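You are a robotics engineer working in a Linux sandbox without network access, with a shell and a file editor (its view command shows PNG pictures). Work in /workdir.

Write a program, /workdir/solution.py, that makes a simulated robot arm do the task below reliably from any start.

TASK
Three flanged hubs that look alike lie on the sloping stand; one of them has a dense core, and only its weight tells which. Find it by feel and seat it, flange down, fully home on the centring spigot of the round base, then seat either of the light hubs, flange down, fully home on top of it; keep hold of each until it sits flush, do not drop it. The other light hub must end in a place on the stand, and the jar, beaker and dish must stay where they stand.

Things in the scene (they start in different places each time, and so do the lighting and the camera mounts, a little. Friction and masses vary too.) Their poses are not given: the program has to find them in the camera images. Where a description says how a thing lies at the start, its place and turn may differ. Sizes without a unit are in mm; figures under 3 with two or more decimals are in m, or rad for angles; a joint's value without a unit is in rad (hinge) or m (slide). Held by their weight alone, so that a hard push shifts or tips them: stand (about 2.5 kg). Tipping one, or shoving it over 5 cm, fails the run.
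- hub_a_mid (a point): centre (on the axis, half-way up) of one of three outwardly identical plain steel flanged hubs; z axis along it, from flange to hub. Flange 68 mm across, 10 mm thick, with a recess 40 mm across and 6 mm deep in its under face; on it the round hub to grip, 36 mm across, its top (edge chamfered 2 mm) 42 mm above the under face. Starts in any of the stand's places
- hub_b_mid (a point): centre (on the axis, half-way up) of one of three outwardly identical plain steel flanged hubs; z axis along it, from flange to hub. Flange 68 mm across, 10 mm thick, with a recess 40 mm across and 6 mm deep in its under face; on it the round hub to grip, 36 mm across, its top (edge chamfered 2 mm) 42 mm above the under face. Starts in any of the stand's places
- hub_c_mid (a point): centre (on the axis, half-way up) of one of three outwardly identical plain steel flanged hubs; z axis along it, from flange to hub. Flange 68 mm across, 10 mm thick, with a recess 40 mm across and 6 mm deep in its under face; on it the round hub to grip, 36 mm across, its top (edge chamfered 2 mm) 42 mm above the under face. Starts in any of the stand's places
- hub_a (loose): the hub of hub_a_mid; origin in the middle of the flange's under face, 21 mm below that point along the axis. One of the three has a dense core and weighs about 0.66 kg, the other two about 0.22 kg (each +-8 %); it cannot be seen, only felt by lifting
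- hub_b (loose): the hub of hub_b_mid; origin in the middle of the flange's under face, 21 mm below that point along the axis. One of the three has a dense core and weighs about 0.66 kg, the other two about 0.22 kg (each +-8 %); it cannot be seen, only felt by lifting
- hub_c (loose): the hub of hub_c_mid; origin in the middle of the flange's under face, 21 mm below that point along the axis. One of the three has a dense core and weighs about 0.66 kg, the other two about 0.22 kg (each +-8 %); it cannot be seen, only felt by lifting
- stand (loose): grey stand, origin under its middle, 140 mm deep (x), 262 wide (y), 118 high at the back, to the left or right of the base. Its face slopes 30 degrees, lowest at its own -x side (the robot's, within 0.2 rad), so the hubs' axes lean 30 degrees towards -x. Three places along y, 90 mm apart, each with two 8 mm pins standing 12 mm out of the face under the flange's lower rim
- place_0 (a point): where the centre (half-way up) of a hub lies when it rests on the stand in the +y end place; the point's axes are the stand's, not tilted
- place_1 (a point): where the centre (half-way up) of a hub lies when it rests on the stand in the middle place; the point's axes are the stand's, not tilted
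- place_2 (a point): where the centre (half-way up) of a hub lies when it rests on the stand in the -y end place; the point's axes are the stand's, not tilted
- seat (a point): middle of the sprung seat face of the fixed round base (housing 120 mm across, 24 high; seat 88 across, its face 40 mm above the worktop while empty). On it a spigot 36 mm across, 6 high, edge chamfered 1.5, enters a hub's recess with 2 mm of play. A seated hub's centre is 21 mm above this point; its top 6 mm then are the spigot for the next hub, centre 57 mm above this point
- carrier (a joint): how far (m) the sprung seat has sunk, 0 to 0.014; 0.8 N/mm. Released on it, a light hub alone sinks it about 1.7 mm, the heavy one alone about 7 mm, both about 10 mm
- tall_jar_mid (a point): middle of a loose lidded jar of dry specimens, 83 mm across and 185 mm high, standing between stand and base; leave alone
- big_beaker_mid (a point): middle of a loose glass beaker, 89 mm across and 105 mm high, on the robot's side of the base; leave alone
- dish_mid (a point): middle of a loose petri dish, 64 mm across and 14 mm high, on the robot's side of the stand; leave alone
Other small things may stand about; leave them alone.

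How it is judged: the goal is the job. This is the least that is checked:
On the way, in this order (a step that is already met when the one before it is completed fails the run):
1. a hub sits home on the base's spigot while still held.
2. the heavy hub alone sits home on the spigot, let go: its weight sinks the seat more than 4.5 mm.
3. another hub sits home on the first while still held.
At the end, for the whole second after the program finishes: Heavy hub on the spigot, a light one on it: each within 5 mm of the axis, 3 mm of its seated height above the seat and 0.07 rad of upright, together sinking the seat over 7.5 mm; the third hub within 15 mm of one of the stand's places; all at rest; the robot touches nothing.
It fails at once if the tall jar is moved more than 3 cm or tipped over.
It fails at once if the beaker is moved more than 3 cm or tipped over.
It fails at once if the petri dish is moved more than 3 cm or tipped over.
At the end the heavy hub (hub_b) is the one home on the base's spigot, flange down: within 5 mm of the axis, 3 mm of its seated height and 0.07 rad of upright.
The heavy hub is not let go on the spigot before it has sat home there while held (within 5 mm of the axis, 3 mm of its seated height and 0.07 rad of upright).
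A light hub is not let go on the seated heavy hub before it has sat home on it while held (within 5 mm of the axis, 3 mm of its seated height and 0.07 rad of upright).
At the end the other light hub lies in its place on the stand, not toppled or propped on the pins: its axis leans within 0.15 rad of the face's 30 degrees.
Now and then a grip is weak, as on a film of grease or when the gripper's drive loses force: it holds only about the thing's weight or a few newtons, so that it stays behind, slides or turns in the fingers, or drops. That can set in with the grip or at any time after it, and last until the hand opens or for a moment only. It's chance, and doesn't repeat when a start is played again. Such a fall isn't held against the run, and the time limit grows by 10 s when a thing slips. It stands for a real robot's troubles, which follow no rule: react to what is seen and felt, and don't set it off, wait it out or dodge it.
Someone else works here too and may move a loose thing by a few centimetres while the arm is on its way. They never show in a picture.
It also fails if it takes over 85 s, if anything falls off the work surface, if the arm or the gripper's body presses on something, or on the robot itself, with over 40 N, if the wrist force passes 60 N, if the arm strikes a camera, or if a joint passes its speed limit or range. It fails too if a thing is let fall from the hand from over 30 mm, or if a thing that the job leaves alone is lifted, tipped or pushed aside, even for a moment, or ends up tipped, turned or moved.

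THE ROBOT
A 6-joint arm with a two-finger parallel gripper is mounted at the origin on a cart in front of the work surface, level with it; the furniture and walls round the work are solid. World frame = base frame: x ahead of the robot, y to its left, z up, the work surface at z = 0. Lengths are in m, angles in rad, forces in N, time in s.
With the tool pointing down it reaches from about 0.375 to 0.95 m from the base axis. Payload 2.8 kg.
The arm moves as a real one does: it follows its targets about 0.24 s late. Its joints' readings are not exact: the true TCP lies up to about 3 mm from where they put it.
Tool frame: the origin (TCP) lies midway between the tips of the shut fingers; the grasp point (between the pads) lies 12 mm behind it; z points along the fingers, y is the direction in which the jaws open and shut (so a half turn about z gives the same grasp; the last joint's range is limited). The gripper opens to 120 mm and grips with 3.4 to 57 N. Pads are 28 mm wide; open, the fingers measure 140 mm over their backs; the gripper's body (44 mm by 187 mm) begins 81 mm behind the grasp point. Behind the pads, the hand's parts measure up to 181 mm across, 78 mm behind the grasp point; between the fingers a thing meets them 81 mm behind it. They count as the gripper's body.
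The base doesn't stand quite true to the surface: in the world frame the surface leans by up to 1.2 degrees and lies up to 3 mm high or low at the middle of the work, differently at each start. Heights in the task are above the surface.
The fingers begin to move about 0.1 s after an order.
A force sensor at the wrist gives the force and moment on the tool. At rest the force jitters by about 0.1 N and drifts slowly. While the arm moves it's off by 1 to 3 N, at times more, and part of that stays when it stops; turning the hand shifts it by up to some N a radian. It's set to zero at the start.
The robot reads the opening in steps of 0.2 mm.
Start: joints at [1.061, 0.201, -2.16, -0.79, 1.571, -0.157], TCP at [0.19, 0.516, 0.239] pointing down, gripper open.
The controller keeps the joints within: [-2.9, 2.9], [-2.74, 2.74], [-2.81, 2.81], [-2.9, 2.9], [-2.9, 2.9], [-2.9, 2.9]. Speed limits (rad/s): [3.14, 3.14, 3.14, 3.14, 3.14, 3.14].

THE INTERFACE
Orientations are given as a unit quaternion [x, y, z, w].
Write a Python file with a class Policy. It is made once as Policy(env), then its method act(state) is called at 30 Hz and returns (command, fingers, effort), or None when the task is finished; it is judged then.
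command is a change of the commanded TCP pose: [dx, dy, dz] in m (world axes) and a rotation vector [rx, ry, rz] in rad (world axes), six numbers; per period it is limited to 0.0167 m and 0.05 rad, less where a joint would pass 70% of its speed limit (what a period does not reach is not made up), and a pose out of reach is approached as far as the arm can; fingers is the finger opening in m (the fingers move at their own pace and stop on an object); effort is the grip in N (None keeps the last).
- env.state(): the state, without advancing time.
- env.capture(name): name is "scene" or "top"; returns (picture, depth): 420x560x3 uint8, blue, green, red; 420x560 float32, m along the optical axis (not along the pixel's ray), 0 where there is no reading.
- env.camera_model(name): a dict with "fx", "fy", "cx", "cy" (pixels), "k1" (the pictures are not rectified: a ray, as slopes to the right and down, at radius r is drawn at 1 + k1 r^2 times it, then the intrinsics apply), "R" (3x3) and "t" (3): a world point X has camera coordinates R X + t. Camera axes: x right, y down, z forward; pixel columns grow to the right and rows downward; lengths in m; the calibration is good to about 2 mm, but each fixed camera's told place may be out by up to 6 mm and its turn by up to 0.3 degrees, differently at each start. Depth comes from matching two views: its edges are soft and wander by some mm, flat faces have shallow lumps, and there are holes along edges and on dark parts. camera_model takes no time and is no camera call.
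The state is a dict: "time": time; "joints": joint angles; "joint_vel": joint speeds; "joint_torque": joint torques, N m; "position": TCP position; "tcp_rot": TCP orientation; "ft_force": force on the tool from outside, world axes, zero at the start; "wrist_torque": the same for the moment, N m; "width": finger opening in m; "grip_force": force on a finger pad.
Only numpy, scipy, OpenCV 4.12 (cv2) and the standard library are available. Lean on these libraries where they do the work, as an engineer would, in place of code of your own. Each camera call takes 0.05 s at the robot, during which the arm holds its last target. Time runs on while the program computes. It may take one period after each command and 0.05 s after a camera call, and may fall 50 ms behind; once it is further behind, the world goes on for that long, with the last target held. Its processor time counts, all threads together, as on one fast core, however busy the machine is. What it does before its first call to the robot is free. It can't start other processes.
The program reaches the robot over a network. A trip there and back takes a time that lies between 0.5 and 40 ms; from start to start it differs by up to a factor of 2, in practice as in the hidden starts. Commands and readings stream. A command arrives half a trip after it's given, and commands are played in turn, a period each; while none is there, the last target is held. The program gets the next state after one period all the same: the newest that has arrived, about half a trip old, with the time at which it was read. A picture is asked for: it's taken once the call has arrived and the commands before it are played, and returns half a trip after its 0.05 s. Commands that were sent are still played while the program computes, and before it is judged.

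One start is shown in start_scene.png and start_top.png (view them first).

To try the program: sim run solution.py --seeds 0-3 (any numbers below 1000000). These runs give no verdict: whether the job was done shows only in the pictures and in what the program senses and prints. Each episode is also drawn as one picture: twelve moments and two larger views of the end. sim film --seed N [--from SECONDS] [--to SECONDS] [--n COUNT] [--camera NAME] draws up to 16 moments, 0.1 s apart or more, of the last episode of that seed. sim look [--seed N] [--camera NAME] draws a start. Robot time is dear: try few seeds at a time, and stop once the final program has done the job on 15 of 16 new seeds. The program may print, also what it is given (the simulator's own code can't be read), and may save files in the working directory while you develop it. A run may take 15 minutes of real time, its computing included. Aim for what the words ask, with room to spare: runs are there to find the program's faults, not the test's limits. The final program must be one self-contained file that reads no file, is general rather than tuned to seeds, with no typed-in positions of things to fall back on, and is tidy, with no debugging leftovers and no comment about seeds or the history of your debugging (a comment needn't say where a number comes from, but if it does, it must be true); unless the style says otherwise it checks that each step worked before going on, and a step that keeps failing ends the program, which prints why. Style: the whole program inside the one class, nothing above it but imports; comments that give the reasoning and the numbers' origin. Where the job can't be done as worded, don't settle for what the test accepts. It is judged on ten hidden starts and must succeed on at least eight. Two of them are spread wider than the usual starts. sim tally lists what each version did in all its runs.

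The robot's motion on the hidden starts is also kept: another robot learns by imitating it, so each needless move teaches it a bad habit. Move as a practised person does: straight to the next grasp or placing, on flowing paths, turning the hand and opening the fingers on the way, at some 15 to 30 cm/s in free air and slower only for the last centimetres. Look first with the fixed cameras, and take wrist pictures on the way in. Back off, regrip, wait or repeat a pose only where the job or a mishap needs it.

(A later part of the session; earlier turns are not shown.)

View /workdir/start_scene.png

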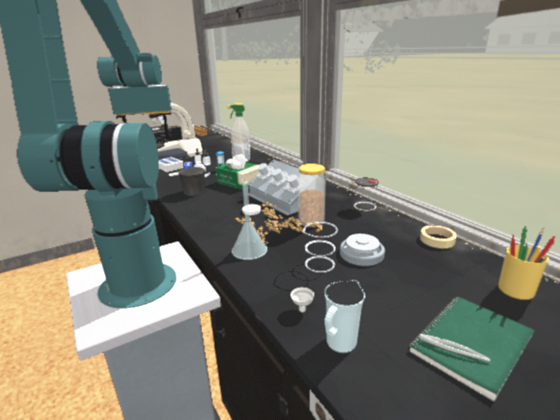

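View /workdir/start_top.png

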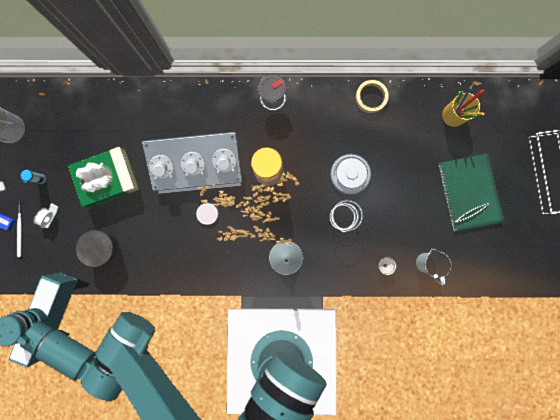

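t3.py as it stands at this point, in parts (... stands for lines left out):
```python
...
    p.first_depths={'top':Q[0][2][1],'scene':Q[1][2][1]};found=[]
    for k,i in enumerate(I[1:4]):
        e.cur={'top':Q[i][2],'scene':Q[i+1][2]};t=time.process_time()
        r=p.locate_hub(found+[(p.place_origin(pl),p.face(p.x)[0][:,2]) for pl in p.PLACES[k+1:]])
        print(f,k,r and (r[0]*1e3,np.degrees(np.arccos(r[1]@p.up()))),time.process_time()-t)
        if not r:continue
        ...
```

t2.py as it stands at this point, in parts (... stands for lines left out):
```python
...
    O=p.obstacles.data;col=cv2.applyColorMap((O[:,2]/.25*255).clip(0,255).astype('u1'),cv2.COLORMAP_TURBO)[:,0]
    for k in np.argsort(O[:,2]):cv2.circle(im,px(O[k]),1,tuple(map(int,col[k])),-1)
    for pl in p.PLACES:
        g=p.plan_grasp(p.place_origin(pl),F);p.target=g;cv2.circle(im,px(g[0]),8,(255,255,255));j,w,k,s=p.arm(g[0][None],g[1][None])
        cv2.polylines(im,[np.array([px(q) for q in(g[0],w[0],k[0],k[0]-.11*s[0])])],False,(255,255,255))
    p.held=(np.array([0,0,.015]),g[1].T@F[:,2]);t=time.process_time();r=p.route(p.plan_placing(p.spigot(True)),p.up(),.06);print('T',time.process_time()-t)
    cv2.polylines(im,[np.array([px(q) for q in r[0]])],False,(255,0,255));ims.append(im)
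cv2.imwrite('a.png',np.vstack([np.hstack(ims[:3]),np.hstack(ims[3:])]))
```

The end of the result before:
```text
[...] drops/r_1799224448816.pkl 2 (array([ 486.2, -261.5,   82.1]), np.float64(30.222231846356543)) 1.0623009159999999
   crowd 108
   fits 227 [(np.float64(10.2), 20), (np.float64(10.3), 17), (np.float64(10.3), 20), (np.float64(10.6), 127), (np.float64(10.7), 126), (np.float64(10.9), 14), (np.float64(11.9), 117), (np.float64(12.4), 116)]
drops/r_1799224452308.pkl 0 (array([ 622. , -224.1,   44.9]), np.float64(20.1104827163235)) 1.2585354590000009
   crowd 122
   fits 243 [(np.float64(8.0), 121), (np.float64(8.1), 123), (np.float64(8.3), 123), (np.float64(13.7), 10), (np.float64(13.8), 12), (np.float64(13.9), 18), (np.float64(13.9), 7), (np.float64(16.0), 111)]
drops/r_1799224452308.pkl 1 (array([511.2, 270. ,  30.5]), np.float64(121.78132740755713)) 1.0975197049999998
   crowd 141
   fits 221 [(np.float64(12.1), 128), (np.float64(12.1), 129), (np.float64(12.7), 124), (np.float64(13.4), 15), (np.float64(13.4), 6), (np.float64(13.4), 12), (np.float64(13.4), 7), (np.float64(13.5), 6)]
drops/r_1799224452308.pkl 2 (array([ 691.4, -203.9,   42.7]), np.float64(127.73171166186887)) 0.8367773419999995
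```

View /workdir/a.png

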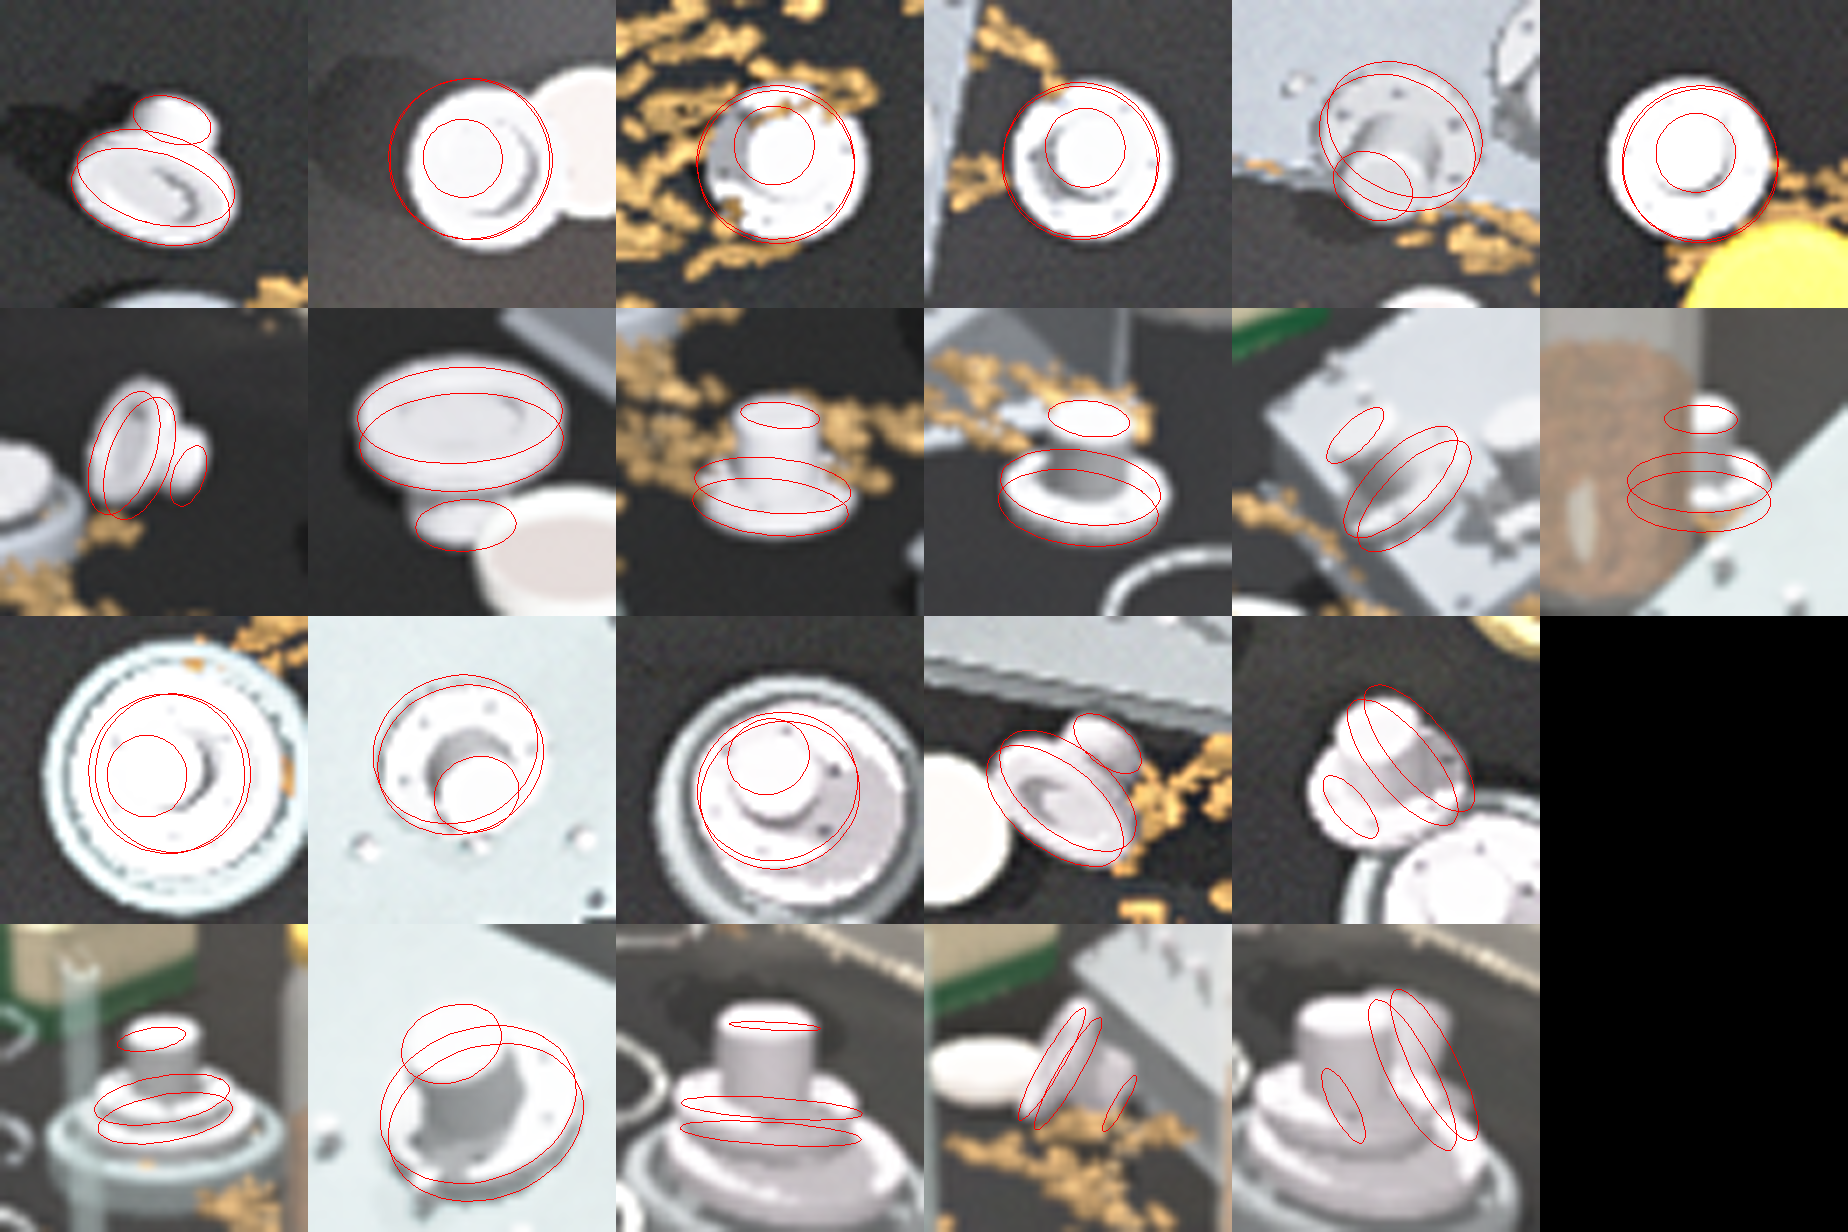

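```bash
cd /workdir; python3 - <<'E'
s=open('solution.py').read()
def rep(a,b,new):
    global s
    i=s.index(a);j=s.index(b,i);s=s[:i]+new+s[j:]
def sub(a,b):
    global s
    assert a in s,a
    s=s.replace(a,b)

rep("        self.weights = {} ","    def act(",'''        self.zero = np.zeros(3)      # wrist force just before a contact
        self.way_out = np.zeros(3)   # how to leave the spot where the last path ended
        self.weights = {}            # place -> weight felt there; a hub is known by the place it started in
        self.taken = set()           # hubs that are in the hand or seated
        self.stray = None            # the hub, if any, that is no longer where it should be
        self.stack = None            # under face of the seated heavy hub, in reported coordinates
        self.setup_vision()
        self.steps = self.job()

''')
rep("        for heavy in (True, False):","    def hub_origin(",'''        for heavy in (True, False):
            for _ in range(3):
                place = yield from self.fetch(heavy)
                if (yield from self.seat(heavy)):
                    break
                print("The hub slipped out of the fingers.")
                self.taken.remove(place)
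                self.stray, self.held = place, None
            else:
                raise self.Failure("the hub keeps slipping out of the fingers")
        yield from self.move_by(0.07 * self.up(), 0.2)
        yield from self.wait(0.2)

    def fetch(self, heavy):
        """Hefts hubs until one of the wanted kind is in the hand, and returns which it is."""
        for _ in range(9):
            place = self.next_place(heavy)
            astray = place == self.stray
            if not (yield from self.grasp_stray() if astray else self.grasp_on_stand(place)):
                continue
            start, axes = self.target[0], self.face(self.x)[0]
            # 9 mm frees a hub but keeps it behind the pins; slightly uphill, so as not to rub on them.
            # A stray one may lie on the sprung seat, which follows it up.
            kind = yield from self.heft(0.025 * self.up() if astray else 0.009 * axes[:, 2] + 0.002 * axes[:, 0])
            if kind is None:
                print("The hub does not hang as it should; gripping it again.")
            else:
                self.weights[place], self.stray = kind, None
            if kind == (self.HEAVY if heavy else self.LIGHT):
                self.taken.add(place)
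                return place
            if astray and kind is not None:
                yield from self.return_to_stand(place)
            else:
                yield from self.put_down(start)
        raise self.Failure("could not get a firm hold of a %s hub" % ("heavy" if heavy else "light"))

    def next_place(self, heavy):
        if self.stray is not None:
            return self.stray
        left = [place for place in self.PLACES if place not in self.taken]
        if not heavy:
            return min(left, key=lambda place: np.linalg.norm(self.place_origin(place)[:2] - self.x[self.BASE]))
        if all(self.weights.get(place) == self.LIGHT for place in left):
            print("No hub felt heavy, so one slid in a weak grip; weighing again.")
            self.weights = {}
        return next(place for place in left if self.weights.get(place) != self.LIGHT)

    def place_origin(self, place):
        turn, middle = self.face(self.x)
        return middle + place * turn[:, 1]

    def grasp_on_stand(self, place):
        """Goes to the hub in a place and grips it. False if that has to be begun again."""
        origin, axes = self.place_origin(place), self.face(self.x)[0]
        goal = self.plan_grasp(origin, axes, self.TIP_HEIGHT)
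        self.fingers = self.OPEN

        def still_there():
            # The last look before the fingers pass the hub's top: someone may have moved the stand.
            self.track(self.env.capture("top"))
            self.note("glance", (self.place_origin(place) - origin) * 1e3)
            return np.linalg.norm(self.place_origin(place) - origin) < 0.007

        outcome = yield from self.follow(self.route(goal, axes[:, 2], 0.06), glance=still_there)
        if outcome == "arrived":
            self.fingers = 0.052
            yield from self.wait(0.3)
            error = self.x[self.HAND].copy()
            self.look(stand=True)
            shift = self.place_origin(place) - origin - (self.x[self.HAND] - error)
            self.note("at grasp", shift * 1e3, (self.pose()[0] - self.target[0]) * 1e3)
            if np.linalg.norm(shift) > 0.01:
                outcome = "moved"
            elif (yield from self.close_on(self.place_origin(place), self.face(self.x)[0][:, 2], shift)):
                return True
        if outcome == "moved":
            print("The stand has been moved; following it.")
        else:
            print("The hub is not in its place.")
            self.stray = place
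        return False

    def close_on(self, origin, axis, shift):
        """Closes the fingers on a hub while making a last small correction, and notes how it sits in them.
        False, with the fingers open again, if they find no hub."""
        self.fingers = 0.044
        yield from self.move_by(shift, 0.05, at_least=0.15)
        self.zero = self.force(4)
        self.fingers, self.effort = 0.0, self.GRIP
        for _ in range(30):
            yield self.hold()
            if self.state["grip_force"] > 0.8 * self.GRIP or self.state["width"] < 0.025:
                break
        if not self.holding():
            yield from self.release()
            return False
        position, turn = self.pose()
        # The pads centre and square the hub across the jaws; the rest is as it lay.
        offset = turn.T @ (origin - position - self.x[self.HAND]) * (1, 0, 1)
        axis = turn.T @ axis * (1, 0, 1)
        self.held = (offset, axis / np.linalg.norm(axis))
        self.note("closed", offset * 1e3, self.force(2) - self.zero, self.state["width"])
        return True

    def heft(self, lift):
        """Lifts the held hub a little and returns its weight, LIGHT or HEAVY, as soon as the load is that of
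        such a hub hanging freely. None if it never is: then the hub stays behind, slides or rubs."""
        start = self.pose()[0]
        yield from self.move_by(lift, 0.08)
        for _ in range(30):
            yield self.hold()
            firm = self.holding() and self.state["grip_force"] > 0.5 * self.GRIP
            if firm and (self.pose()[0] - start) @ lift > 0.55 * lift @ lift:
                load = self.force(4) - self.zero
                for weight, tolerance in ((self.LIGHT, 1.0), (self.HEAVY, 1.8)):
                    if np.linalg.norm(load - (0, 0, -weight)) < tolerance:
                        self.note("weighed", load, weight)
                        return weight
        self.note("unweighed", self.force(4) - self.zero, self.state["grip_force"], self.state["width"])
        return None

    def put_down(self, position):
        # A light grip lets a hub that has slid down the pads slide back rather than be pressed on the stand.
        self.effort = 15.0
        yield from self.move_by(position - self.target[0], 0.06)
        yield from self.wait(0.25)
        yield from self.release()

    def release(self):
        self.fingers, self.held = self.OPEN, None
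        for _ in range(30):
            yield self.hold()
            if self.state["width"] > 0.04:
                return
        raise self.Failure("the fingers do not open")

    def holding(self):
        return 0.03 < self.state["width"] < 0.041

''')
sub('''        if not (yield from self.follow(self.route(goal, up, 0.06))):
            return False
''','''        if (yield from self.follow(self.route(goal, up, 0.06))) != "arrived":
            return False
''')
sub('''        goal = self.plan_placing(self.spigot(heavy) + hover * up)
''','''        goal = self.plan_placing(self.spigot(heavy) + hover * up, up, onward=hover + 0.01)
''')
sub('''        if self.gap(heavy) > 0.0028:
            print("The hub stopped %.0f mm high; feeling for the spigot." % (1000 * self.gap(heavy)))
''','''        if self.gap(heavy) > 0.003 or not self.hold_known:
            print("The hub's height (%+.0f mm) does not prove it home; feeling for the spigot."
                  % (1000 * self.gap(heavy)))
''')
sub('''        self.zero = np.zeros(3)      # wrist''','''        self.hold_known = False      # whether those are good to a millimetre or two
        self.zero = np.zeros(3)      # wrist''')
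sub('''[:, 2], shift)):
                return True''','''[:, 2], shift)):
                self.hold_known = True
                return True''')
sub('''    # ---------------------------------------------------------------- moving
''','''    # ---------------------------------------------------------------- a hub that has gone astray

    def grasp_stray(self):
        """Moves the arm out of the cameras' way, finds the stray hub and grips it.
        One that lies on its side is only stood up; then False is returned, as after a miss."""
        self.fingers, self.hold_known = self.OPEN, False
        turns = Rotation.from_euler("xz", [(np.pi, yaw) for yaw in np.arange(12) * np.pi / 6]).as_matrix()
        aside = self.best_pose(np.tile(self.START, (len(turns), 1)), turns, np.zeros((1, 3)), 0)
        yield from self.follow(self.route(aside, self.up(), 0.01))
        yield from self.wait(0.3)
        self.track(self.env.capture("top"))
        others = [(self.place_origin(place), self.face(self.x)[0][:, 2])
                  for place in self.PLACES if place != self.stray and place not in self.taken]
        if self.stack is not None:
            others.append((self.stack, self.up()))
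        origin, axis, around = self.locate_hub(others)
        tilt = np.degrees(np.arccos(np.clip(axis @ self.up(), -1, 1)))
        print("The hub lies at %s mm, tilted by %.0f degrees." % ((1000 * origin).round(), tilt))
        if tilt > 145:
            raise self.Failure("the fallen hub lies upside down, and this program cannot turn it over")
        # Its z along the hub, and its x up the slope of the flange.
        axes = Rotation.align_vectors([axis, self.up() + (0.05, 0, 0)], [(0, 0, 1), (1, 0, 0)], (np.inf, 1))[0]
        self.set_obstacles(around)
        if tilt < 65:
            goal = self.plan_grasp(origin, axes.as_matrix(), self.TIP_HEIGHT + 0.002)
        else:
            goal = self.plan_side_grasp(origin, axes.as_matrix())
        # The long way in and out clears whatever the hub has rolled against.
        path = self.route(goal, -goal[1][:, 2], 0.07 + max(0.0, 0.085 - goal[0][2]))
        self.set_obstacles()
        if (yield from self.follow(path)) != "arrived":
            return False
        yield from self.wait(0.4)
        if not (yield from self.close_on(origin, axis, np.zeros(3))):
            return False
        if tilt >= 65:
            yield from self.stand_up(origin, axis)
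        return tilt < 65

    def plan_side_grasp(self, origin, axes):
        """TCP pose for gripping a lying hub from above, jaws level and fingers square to it, clear of the flange."""
        along = -axes[:, 0]
        turns = np.array([np.c_[np.cross(jaws, along), jaws, along] for jaws in (axes[:, 1], -axes[:, 1])])
        # The tips pass the axis by 8 mm only, to stay off the worktop.
        position = origin + 0.03 * axes[:, 2] + 0.008 * along - self.x[self.HAND]
        return self.best_pose(np.array([position] * 2), turns, -0.04 * np.array([0 * along, along]), 0)

    def stand_up(self, origin, axis):
        """Turns a hub that was lying to 40 degrees from upright and sets its rim on the worktop. Its centre of
        mass, about 16 mm up, is then well inside the rim, so it settles on its flange when let go."""
        up, level = self.up(), axis * (1, 1, 0) / np.linalg.norm(axis[:2])
        tilt = np.radians(40)
        spot = self.on_table((origin + 0.016 * axis)[:2], 0.0, self.x)[1] + (0.034 * np.sin(tilt) + 0.004) * up
        goal = self.plan_placing(spot - self.x[self.HAND], np.cos(tilt) * up + np.sin(tilt) * level, spin_about=up)
        self.way_out = 0.06 * up
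        yield from self.follow(self.route(goal, up, 0.06))
        yield from self.wait(0.4)
        yield from self.release()
        yield from self.wait(0.3)
        self.way_out = -0.08 * goal[1][:, 2]

    def return_to_stand(self, place):
        """Lays the held hub in its place, from a little uphill so that it misses the pins."""
        axes = self.face(self.x)[0]
        origin = self.place_origin(place) + 0.005 * axes[:, 0] + 0.008 * axes[:, 2] - self.x[self.HAND]
        if (yield from self.follow(self.route(self.plan_placing(origin, axes[:, 2]), axes[:, 2], 0.06))) == "arrived":
            yield from self.put_down(self.target[0] - 0.007 * axes[:, 2])
        else:
            self.stray, self.held = place, None

    # ---------------------------------------------------------------- moving
''')
sub('''        hand = [(x, y, 0.008, 0.015) for x, y, _ in self.rings((0.021, 0))[::2]]  # a held hub's flange
        hand += [(0, y, z, 0.017) for y in (-0.036, 0.036) for z in (-0.012, -0.04, -0.07)]
''','''        hand = [(x, y, z, 0.01) for x in (-0.007, 0.007) for y in (-0.036, 0.036) for z in (-0.007, -0.03, -0.06)]
        if self.held is not None:
            hand += [(x, y, 0.008, 0.015) for x, y, _ in self.rings((0.021, 0))[::2]]  # the hub's flange
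''')
rep("    def best_pose(","        change = Rot",'''    def best_pose(self, positions, turns, sweep, cost):
        """The cheapest candidate, once turning the hand, the last joint's range and any lack of room
        (at the candidate shifted by each vector of sweep) are counted."""
        room = np.min([self.clearance(positions + shift, turns) for shift in sweep], 0)
''')
sub("def plan_grasp(self, origin, axes):","def plan_grasp(self, origin, axes, tip_height):")
sub("height = self.TIP_HEIGHT + 0.012","height = tip_height + 0.012")
sub("return self.best_pose(positions, turns, axes[:, 2], 1.2 * abs(np.sin(spin)) + 2.5 * abs(lean))",
"""cost = 1.2 * abs(np.sin(spin)) + 2.5 * abs(lean)
        return self.best_pose(positions, turns, np.outer((0, 0.04), axes[:, 2]), cost)""")
rep("    def plan_placing(","    def route(",'''    def plan_placing(self, origin, axis, onward=0.0, spin_about=None):
        """TCP pose that gives the held hub this origin and axis, with room to go `onward` down the axis."""
        spin_about = axis if spin_about is None else spin_about
        nearest = Rotation.align_vectors([axis], [self.target[1] @ self.held[1]])[0].as_matrix() @ self.target[1]
        turns = Rotation.from_rotvec(np.outer(np.radians(np.arange(-165, 181, 15)), spin_about)).as_matrix() @ nearest
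        return self.best_pose(origin - turns @ self.held[0], turns, np.outer((-onward, 0.02), spin_about), 0)

''')
rep("        arches = [[]]\n","        best = (-np.inf, None)\n        for arch",'''        # Two via points make an arch. 0.17 carries a hub well over the stand (0.13 with its hubs) and the
        # beaker; bowing away from the robot keeps the folded arm off its column.
        arches = []
        for height, share, bow in itertools.product((0.17, 0.21, 0.25), (0.3, 0.16, 0.03), (0, 0.06, 0.12)):
            vias = head[2] + np.outer((share, 1 - share), tail[0] - head[2])
            vias[:, :2] *= 1 + bow / np.linalg.norm(vias[:, :2], axis=1, keepdims=True)
            vias[:, 2] = np.maximum(vias[:, 2], height)
            arches.append(list(vias))
        arches.sort(key=lambda arch: np.linalg.norm(np.diff(head + arch + tail, axis=0), axis=1).sum())
        if np.linalg.norm(tail[0] - head[2]) < 0.2:  # a hop along the stand needs none
            arches.insert(0, [])
''')
sub("            room = self.clearance(positions[::4], turns[::4])\n            spare = room.min() - min(self.CLEARANCE, room[:4].min() - 0.002, room[-4:].min() - 0.002)\n            if spare > best[0]:\n                best = (spare, (positions, turns))",
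"""            room = self.clearance(positions[::3], turns[::3])
            # No path can have more room than its ends have.
            spare = room.min() + 0.002 - min(self.CLEARANCE, room[:4].min(), room[-4:].min())
            if spare > best[0]:
                best = (spare, room.min(), (positions, turns))""")
sub("        best = (-np.inf, None)\n        for arch","        best = (-np.inf,)\n        for arch")
sub('''        self.note("route", best[0] * 1e3, room.min() * 1e3, best[1][0][:, 2].max())
        if best[0] < -self.CLEARANCE:''','''        self.note("route", best[0] * 1e3, best[1] * 1e3, best[2][0][:, 2].max())
        if best[0] < 0 and best[1] < 0:''')
sub("        return best[1]\n\n    def follow","        return best[2]\n\n    def follow")
rep("    def follow(","        positions, turns = path",'''    def follow(self, path, glance=None):
        """Runs along a path, briskly but slowing for the last centimetres, and says how that ended: "arrived",
        "lost" (the held hub), "moved" (if glance(), called 45 mm from the end, is False) or "blocked"."""
''')
rep("                    self.way_out = self.way_out / 6","    # ---------------------------------------------------------------- seeing",'''                    self.way_out = self.way_out / 4
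                    return "moved"
                glance = None
            elif self.held is None and np.linalg.norm(self.force(1) - calm) > 8:
                # The target is ahead of the arm, so it is drawn back at once.
                yield from self.move_by(self.pose()[0] + self.way_out / 3 - self.target[0], 0.4, at_least=0.1)
                return "blocked"
            if self.held is not None and not self.holding():
                self.way_out = 0.04 * self.up()
                return "lost"
            yield self.command(position, turn)
        return "arrived"

''')
sub('''        self.obstacles = None
        self.way_out = np.zeros(3)
        self.zero = np.zeros(3)
''','''        self.first_depths = self.scenery = self.jar = self.obstacles = None
''')
rep("        # Glass gives no depth","    def look(",'''        beaker = self.rings(*[(0.045, height) for height in (0.075, 0.105)], (0.022, 0.105))
        points = np.r_[points, beaker + self.find_beaker(shots["top"][0])]
        self.scenery = np.unique(np.rint(points / 0.008), axis=0) * 0.008
        self.set_obstacles()

    def set_obstacles(self, *more):
        self.obstacles = cKDTree(np.concatenate([self.scenery, *more]))

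    def find_beaker(self, picture):
        """Glass gives no depth, but its rim shows as a thin bright ring, on the robot's side of the base."""
        thin = np.minimum(cv2.morphologyEx(picture[..., 0], cv2.MORPH_TOPHAT, np.ones((5, 5))), 70)
        spots = np.mgrid[-0.24:-0.04:0.004, -0.18:0.18:0.004, 0:1].reshape(3, -1).T
        spots += self.frame("base", self.x, None)[1]
        rim = self.rings((0.0435, 0.105))
        rim = np.r_[rim, Rotation.from_euler("z", 15, degrees=True).apply(rim)]
        pixels = self.project("top", spots[:, None] + rim, self.x)[0]
        score = ndimage.map_coordinates(thin, [pixels[..., 1], pixels[..., 0]], float, order=1).mean(1)
        self.note("beaker", spots[score.argmax()] * 1e3, score.max())
        return spots[score.argmax()]

    def find_jar(self, heights, centre, reach):
        """Where the jar's lid is, if it shows: a flat disc 185 mm up."""
        found, score = self.match(heights, self.rings((0.012, 0.185), (0.03, 0.185)), centre, reach, [0.0], 2)
        self.note("jar", found[:2] * 1e3, score)
        return found[:2] if score > 0.5 else None

''')
rep("    def look(","    @staticmethod\n    def hub_distance",'''    def shoot(self, name):
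        """A picture, and the hand's reported pose when it was taken."""
        before = self.pose(self.env.state())
        shot = self.env.capture(name)
        after = self.pose(self.env.state())
        return shot, ((before[0] + after[0]) / 2, after[1])

    def look(self, stand):
        """Pictures with the hand at rest, to learn where it truly is beside the stand or the base."""
        (top, top_hand), (scene, hand) = self.shoot("top"), self.shoot("scene")
        # The TCP's error comes from the joints, so it changes with the way travelled.
        self.loosen(self.HAND, [0.0002 + min(0.003 * np.linalg.norm(hand[0] - self.hand_seen_at), 0.0012)] * 3)
        self.hand_seen_at = hand[0]
        if stand:
            self.track(top, top_hand)
        else:
            self.fit_edges("top", top, ("hand",), top_hand, 3)
        counts = self.fit_edges("scene", scene, ("stand", "hand") if stand else ("hand",), hand, 2)
        self.note("look", counts, self.x[12:] * 1e3)

    def track(self, shot, hand=None):
        """Finds the stand and the jar again in a top picture; someone may have moved them by some centimetres."""
        heights, before = self.height_map(self.cloud("top", shot[1], 2), 2), self.x[self.STAND].copy()
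        jar = None if self.jar is None else self.find_jar(heights, self.jar, (0.064, 0.064))
        if jar is not None and np.linalg.norm(jar - self.jar) > 0.018:
            print("The jar has been moved.")
            body = self.rings(*[(0.042, height) for height in np.linspace(0.08, 0.185, 6)], (0.02, 0.185))
            elsewhere = np.linalg.norm(self.scenery[:, :2] - self.jar, axis=1) > 0.065
            self.jar, self.scenery = jar, np.r_[self.scenery[elsewhere], body + self.on_table(jar, 0.0, self.x)[1]]
            self.set_obstacles()
        found, score = self.match(heights, self.stand_shape(), before[:2], (0.064, 0.064),
                                  before[2] + np.linspace(-0.24, 0.24, 5), 2)
        # The match is good to about a centimetre, which is within the reach of the outline's fit.
        if score > 0.15 and (np.linalg.norm(found[:2] - before[:2]) > 0.012 or abs(found[2] - before[2]) > 0.05):
            self.x[self.STAND] = self.match(heights, self.stand_shape(), found[:2], (0.012, 0.012),
                                            found[2] + np.linspace(-0.08, 0.08, 5), 1)[0]
        self.loosen(self.STAND, (0.01, 0.01, 0.08))
        counts = self.fit_edges("top", shot, ("stand",) if hand is None else ("stand", "hand"), hand, 4)
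        self.note("track", score, (found - before) * 1e3, (self.x[self.STAND] - before) * 1e3, counts)

''')
sub("        self.x[self.STAND], self.x[self.BASE] = stand, base[:2]\n","        self.x[self.STAND], self.x[self.BASE] = stand, base[:2]\n        self.jar = self.find_jar(heights, (stand[:2] + base[:2]) / 2, (0.2, 0.2))\n")
sub("& (height < 0.15)\n        heights","& (height < 0.2)\n        heights")
sub("""        flat, best = (self.MAP_SHAPE[1], 1), (None, -np.inf)
""","""        flat, best = (self.MAP_SHAPE[1], 1), (None, -np.inf)
        heights = np.where(heights < max(0.15, shape[:, 2].max() + 0.015), heights, np.nan)  # higher is the arm
""")
rep("    def steady_depth","    def levelled",'''    def steady_shot(self, name):
        """A picture with the depth averaged over three, which evens out its lumps."""
        pictures, depths = zip(*[self.env.capture(name) for _ in range(3)])
        return pictures[-1], np.sum(depths, 0) / np.maximum(np.count_nonzero(depths, 0), 1).astype(np.float32)

''')
sub("(height < 0.16) & (abs(points[:, 1]) < 0.55)","(height < 0.23) & (abs(points[:, 1]) < 0.55)")
rep("    def locate_hub(","    def camera(self",'''    def locate_hub(self, others):
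        """Origin and axis of a hub that lies anywhere and anyhow, apart from the others, and the points
        of the things round it."""
        shots = {name: self.steady_shot(name) for name in self.CAMERA}
        points = {name: self.unexplained(name, shot[1], others) for name, shot in shots.items()}
        # From above, a hub gives over 100 points within 22 mm; noise gives about 20.
        crowd = cKDTree(points["top"]).query_ball_point(points["top"], 0.022, return_length=True)
        if max(crowd, default=0) < 50:
            raise self.Failure("the lost hub is not to be seen")
        centre = points["top"][crowd.argmax()]
        points = np.concatenate(list(points.values()))
        points = points[np.linalg.norm(points - centre, axis=1) < 0.06]
        points = points[::len(points) // 250 + 1]
        skin = self.rings((0.032, 0.001), (0.032, 0.009), (0.016, 0.025), (0.015, 0.040))
        up, ground = self.up(), self.frame("base", self.x, None)[1]
        depths = {name: np.where(depth > 0, depth, cv2.dilate(depth, np.ones((3, 3))))
                  for name, (_, depth) in shots.items()}
        greys = {name: cv2.GaussianBlur(picture[..., 0], (0, 0), 0.7) for name, (picture, _) in shots.items()}

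        def unpack(v, start):
            # The hub's middle, and a tilt scaled to move its rim about as far.
            turn = cv2.Rodrigues(start[:, :2] @ v[3:] * 30)[0] @ start
            return v[:3] - 0.02 * turn[:, 2], turn

        def residual(v, start):
            # The points lie on the hub, no camera sees through it, and it is not sunk in the worktop.
            origin, turn = unpack(v, start)
            body = skin @ turn.T + origin
            parts = [self.hub_distance(points, origin, turn[:, 2]), 3 * np.minimum((body - ground) @ up, 0)]
            for name, depth in depths.items():
                pixels, distance = self.project(name, body, self.x)
                behind = ndimage.map_coordinates(depth, pixels.T[::-1], float, order=1, mode="nearest") - distance
                parts.append(0.5 * np.clip(behind - 0.008, 0, 0.03))
            return np.concatenate(parts)

        def misfit(v, start):
            # Depth blurs a thing this small, so the pictures' sharp edges have the last word.
            cost = np.log(np.mean(np.hypot(residual(v, start), 0.002) - 0.002))
            return cost - 4 * np.mean([self.hub_contrast(name, grey, *unpack(v, start)) for name, grey in greys.items()])

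        fits = []
        for tilt, count in ((0, 1), (40, 4), (118, 6), (180, 1)):  # 118 degrees is a hub lying on its side
            for bearing in np.arange(count) * 360 / count:
                start = Rotation.from_euler("yz", (tilt, bearing), degrees=True).as_matrix()
                fit = least_squares(residual, np.r_[centre - (0, 0, 0.012), 0, 0], args=(start,), loss="soft_l1",
                                    f_scale=0.002, x_scale=0.01, max_nfev=10)
                fits.append((fit.cost, fit.x, start))
        polished, tried = [], []
        for _, v, start in sorted(fits, key=lambda fit: fit[0]):
            axis = unpack(v, start)[1][:, 2]
            if len(tried) < 3 and all(axis @ other < 0.94 for other in tried):
                tried.append(axis)
                simplex = v + np.r_[np.zeros((1, 5)), 0.004 * np.eye(5)]
                fit = minimize(misfit, v, (start,), "Nelder-Mead", options={"initial_simplex": simplex, "maxfev": 150})
                polished.append((fit.fun, *unpack(fit.x, start)))
        self.note("fits", [(round(float(f[0]), 2), int(np.degrees(np.arccos(f[2][2, 2])))) for f in polished])
        _, origin, turn = min(polished, key=lambda fit: fit[0])
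        around = self.levelled("top", shots["top"][1])
        around = around[((around - ground) @ up > 0.009) & (np.linalg.norm(around - origin, axis=1) < 0.25)
                        & (around[:, 2] < 0.2)]
        return origin, turn[:, 2], around[self.hub_distance(around, origin, turn[:, 2]) > 0.013]

    def hub_contrast(self, name, grey, origin, turn):
        """How well the outline of a hub in this pose lies on edges of a picture, from 0 to 1."""
        hulls = []
        for profile in (((0.034, 0.0), (0.034, 0.01)), ((0.018, 0.01), (0.0175, 0.041))):
            pixels = self.project(name, self.rings(*profile) @ turn.T + origin, self.x)[0]
            hulls.append(cv2.convexHull(pixels.astype(np.float32))[:, 0])
        corners = np.concatenate(hulls)
        sides = np.concatenate([np.roll(hull, -1, 0) - hull for hull in hulls])
        lengths = np.linalg.norm(sides, axis=1) + 1e-6
        slopes = self.edge_slopes(grey, corners + sides / 2, sides[:, ::-1] * (1, -1) / lengths[:, None])
        return np.average(np.tanh(abs(slopes) / 40), weights=lengths)

''')
sub("import least_squares","import least_squares, minimize")
open('solution.py','w').write(s)
t=open('t3.py').read()
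t=t.replace("        r=p.locate_hub(found+[(p.place_origin(pl),p.face(p.x)[0][:,2]) for pl in p.PLACES[k+1:]])","        try:r=p.locate_hub(found+[(p.place_origin(pl),p.face(p.x)[0][:,2]) for pl in p.PLACES[k+1:]])[:2]\n        except p.Failure:r=None")
open('t3.py','w').write(t)
E
sed -i 's/track_stand/track/;s/p.plan_grasp(p.place_origin(pl),F)/p.plan_grasp(p.place_origin(pl),F,.015)/;s/p.plan_placing(p.spigot(True))/p.plan_placing(p.spigot(True)+[0,0,.022],p.up(),.032)/;s/a.png/b.png/' t2.py
OMP_NUM_THREADS=1 python3 t3.py;OMP_NUM_THREADS=1 python3 t2.py | grep -v survey
```

View /workdir/a.png

View /workdir/b.png

```text
   fits [(-9.18, 120), (-8.36, 6), (-7.97, 127)]
drops/r_1799224434804.pkl 0 (array([580.2, 247.3,  33.1]), np.float64(121.02071734897058)) 2.293091318
   fits [(-8.21, 178), (-8.4, 177), (-7.62, 49)]
drops/r_1799224434804.pkl 1 (array([ 332.4, -226.1,   42.9]), np.float64(176.67717112269887)) 1.711833531
   fits [(-8.88, 4), (-8.33, 136), (-8.38, 122)]
drops/r_1799224434804.pkl 2 (array([453. ,  12.4,  -0.3]), np.float64(5.182321859419249)) 1.711584266
   fits [(-9.28, 1), (-8.53, 124), (-8.29, 138)]
drops/r_1799224442744.pkl 0 (array([496.4, -59. ,   4.1]), np.float64(2.1711782744231476)) 1.7581519230000007
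   fits [(-7.65, 34), (-7.07, 154), (-6.94, 141)]
drops/r_1799224442744.pkl 1 (array([471.4, 117.9,  59.2]), np.float64(35.73166053197594)) 1.5101062429999992
drops/r_1799224442744.pkl 2 None 0.18913706200000036
   fits [(-8.19, 5), (-7.84, 121), (-7.84, 121)]
drops/r_1799224448816.pkl 0 (array([554.7,  83.1,   0.1]), np.float64(5.668639941965481)) 1.3807532580000004
   fits [(-7.63, 18), (-7.36, 120), (-7.32, 104)]
drops/r_1799224448816.pkl 1 (array([477.1, 246.1,  27.9]), np.float64(18.629572447851356)) 1.2600110860000004
   fits [(-7.95, 29), (-7.29, 96), (-7.32, 65)]
drops/r_1799224448816.pkl 2 (array([ 485.8, -262.9,   81.6]), np.float64(29.529740410437316)) 1.266126023
   fits [(-8.01, 16), (-7.5, 132), (-7.83, 120)]
drops/r_1799224452308.pkl 0 (array([ 622.7, -219.5,   47.6]), np.float64(16.216986288103413)) 1.262104935
   fits [(-8.91, 118), (-7.96, 16), (-7.62, 106)]
drops/r_1799224452308.pkl 1 (array([510.8, 269.5,  32.8]), np.float64(119.2663606091874)) 1.725768638
   fits [(-7.8, 129), (-8.4, 19), (-7.83, 116)]
drops/r_1799224452308.pkl 2 (array([ 681.9, -191.4,   20.4]), np.float64(19.306856941080373)) 2.161832298
   jar [540.   8.] 0.7937779426574707
   beaker [454.3 209.5   1. ] 57.673573276219734
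   plan 0 0.39652036587717443 54.54646826158731 [-0.6 -2.3 -2.2]
   route 15.230720224071312 43.23072022407131 0.24999999999999997
T 0.3962642479999998
   jar [540.   8.] 0.7287930846214294
   track 0.5620041489601135 [-0.6 -7.9  0. ] [ 0.1 -0.1 -0.8] {'stand': 72}
T 0.05549982500000006
   plan 0 0.39599568259620666 54.56499092172794 [-0.6 -2.3 -2.2]
   plan 0 0.0 60.0 [-0.8 -2.1 -2.3]
   plan 0 0.0 60.0 [-0.9 -2.  -2.4]
   plan 11 0.31415926535897915 32.659775004395335 [ 0.1 -2.1 -1.5]
   route 0.22792817271819615 28.227928172718194 0.16999999999999998
T 0.05825246300000009
   jar [580.  20.] 0.7579635977745056
   beaker [503.  268.1  -2.5] 58.05781179244051
   plan 48 1.0037625691629424 58.298126521245806 [-0.5 -2.2 -2.3]
   route 9.228989146107972 37.22898914610797 0.24999999999999997
T 0.41271402299999993
   jar [580.  12.] 0.663626492023468
   track 0.5988715291023254 [8.9 0.3 0. ] [-0.1  0.1 -2.1] {'stand': 72}
T 0.03211498800000001
   plan 48 1.0025486581360024 57.966589942058306 [-0.5 -2.2 -2.3]
   plan 0 0.1256637061435917 60.0 [-0.6 -2.1 -2.3]
   plan 0 0.0 60.0 [-0.7 -2.  -2.4]
   plan 12 0.42055385776699156 29.532525983125428 [ 0.3 -1.8 -1.7]
   route 2.2760726430632108 30.27607264306321 0.20999999999999996
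T 0.020390676999999968
   jar [576.  -8.] 0.8006889224052429
   beaker [ 401.7 -175.3   -2.2] 55.31732916475039
   plan 0 0.323081736521287 60.0 [ 0.5 -2.2 -0.9]
   route 32.0 60.0 0.23900000000000005
T 0.4259999670000001
   jar [576. -16.] 0.6733260750770569
   track 0.4910036623477936 [8.2 8.1 0. ] [ 0.  -0.  -2.3] {'stand': 72}
T 0.06608290699999975
   plan 0 0.3221985123999928 60.0 [ 0.5 -2.2 -0.9]
   plan 0 0.0 40.89985404345496 [ 0.4 -2.3 -1. ]
   plan 0 0.14379555804057836 29.04136294639614 [ 0.2 -2.5 -1.2]
   plan 9 0.4417200992792184 33.48018306601821 [-0.5 -2.2 -1.4]
   route 2.0000000000000018 29.041362946396184 0.24999999999999997
T 0.06046097699999997
   jar [608.  -8.] 0.49317488074302673
   beaker [ 517.9 -185.9   -4.7] 54.363330424592334
   plan 0 0.3341596416459907 60.0 [ 0.4 -2.  -1.1]
   route 32.0 60.0 0.23900000000000005
T 0.42679101600000013
   track 0.5791851878166199 [1.  0.5 0. ] [-0.2  0.  -1.8] {'stand': 72}
T 0.05978511799999975
   plan 0 0.33340372758414 60.0 [ 0.4 -2.  -1.1]
   plan 0 0.0 38.15107782487846 [ 0.3 -2.1 -1.2]
   plan 72 1.2985249634837812 40.226707546018964 [ 0.3 -2.2 -1.1]
   plan 9 0.44172009927921846 41.29833473679362 [-0.3 -1.7 -1.2]
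   route 2.4907459947894686 30.490745994789467 0.24999999999999997
T 0.1306275509999999
   jar [612. -36.] 0.7735559344291687
   beaker [356.7 373.3   3.8] 55.32826406968019
   plan 92 2.6058138571410177 35.49711048287616 [-0.4 -2.6 -0.8]
   route 1.0834702447378788 29.083470244737875 0.23900000000000005
T 0.4756710000000002
   jar [604. -36.] 0.6607409715652466
   track 0.556098461151123 [0. 7. 0.] [-0.2 -0.1 -2.9] {'stand': 72}
T 0.059842961000000194
   plan 92 2.6071015344829 35.740919618907625 [-0.4 -2.6 -0.8]
   plan 47 1.6768435406150506 27.628014772340393 [-0.6 -2.6 -1.8]
   plan 0 0.2009353514259848 60.0 [-0.9 -2.5 -2.3]
   plan 11 0.31415926535897915 37.715441117501136 [ 0.4 -2.2 -1.1]
   route 0.6601599331621313 28.660159933162127 0.16999999999999998
T 0.026304891999999747
   jar [552. -28.] 0.7292320132255554
   beaker [ 426.6 -242.     1.3] 49.4996301809176
   plan 0 0.32521175400275604 60.0 [ 0.4 -2.2 -1.1]
   route 32.0 60.0 0.23900000000000005
T 0.39819791299999974
   jar [552. -28.] 0.7101085186004639
   track 0.5812916159629822 [6.1 0.4 0. ] [ 0.2  0.  -3.7] {'stand': 72}
T 0.0634064470000002
   plan 0 0.32411736644021855 60.0 [ 0.4 -2.2 -1.1]
   plan 24 0.6560915335978732 29.954472987626783 [ 0.3 -2.3 -1.1]
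   plan 94 1.9850210507048132 38.018223687513064 [ 0.2 -2.3 -0.6]
   plan 11 0.3141592653589794 43.17016253139135 [-0.5 -1.9 -1.3]
   route 2.761487724553417 30.761487724553415 0.24999999999999997
T 0.131360602
```

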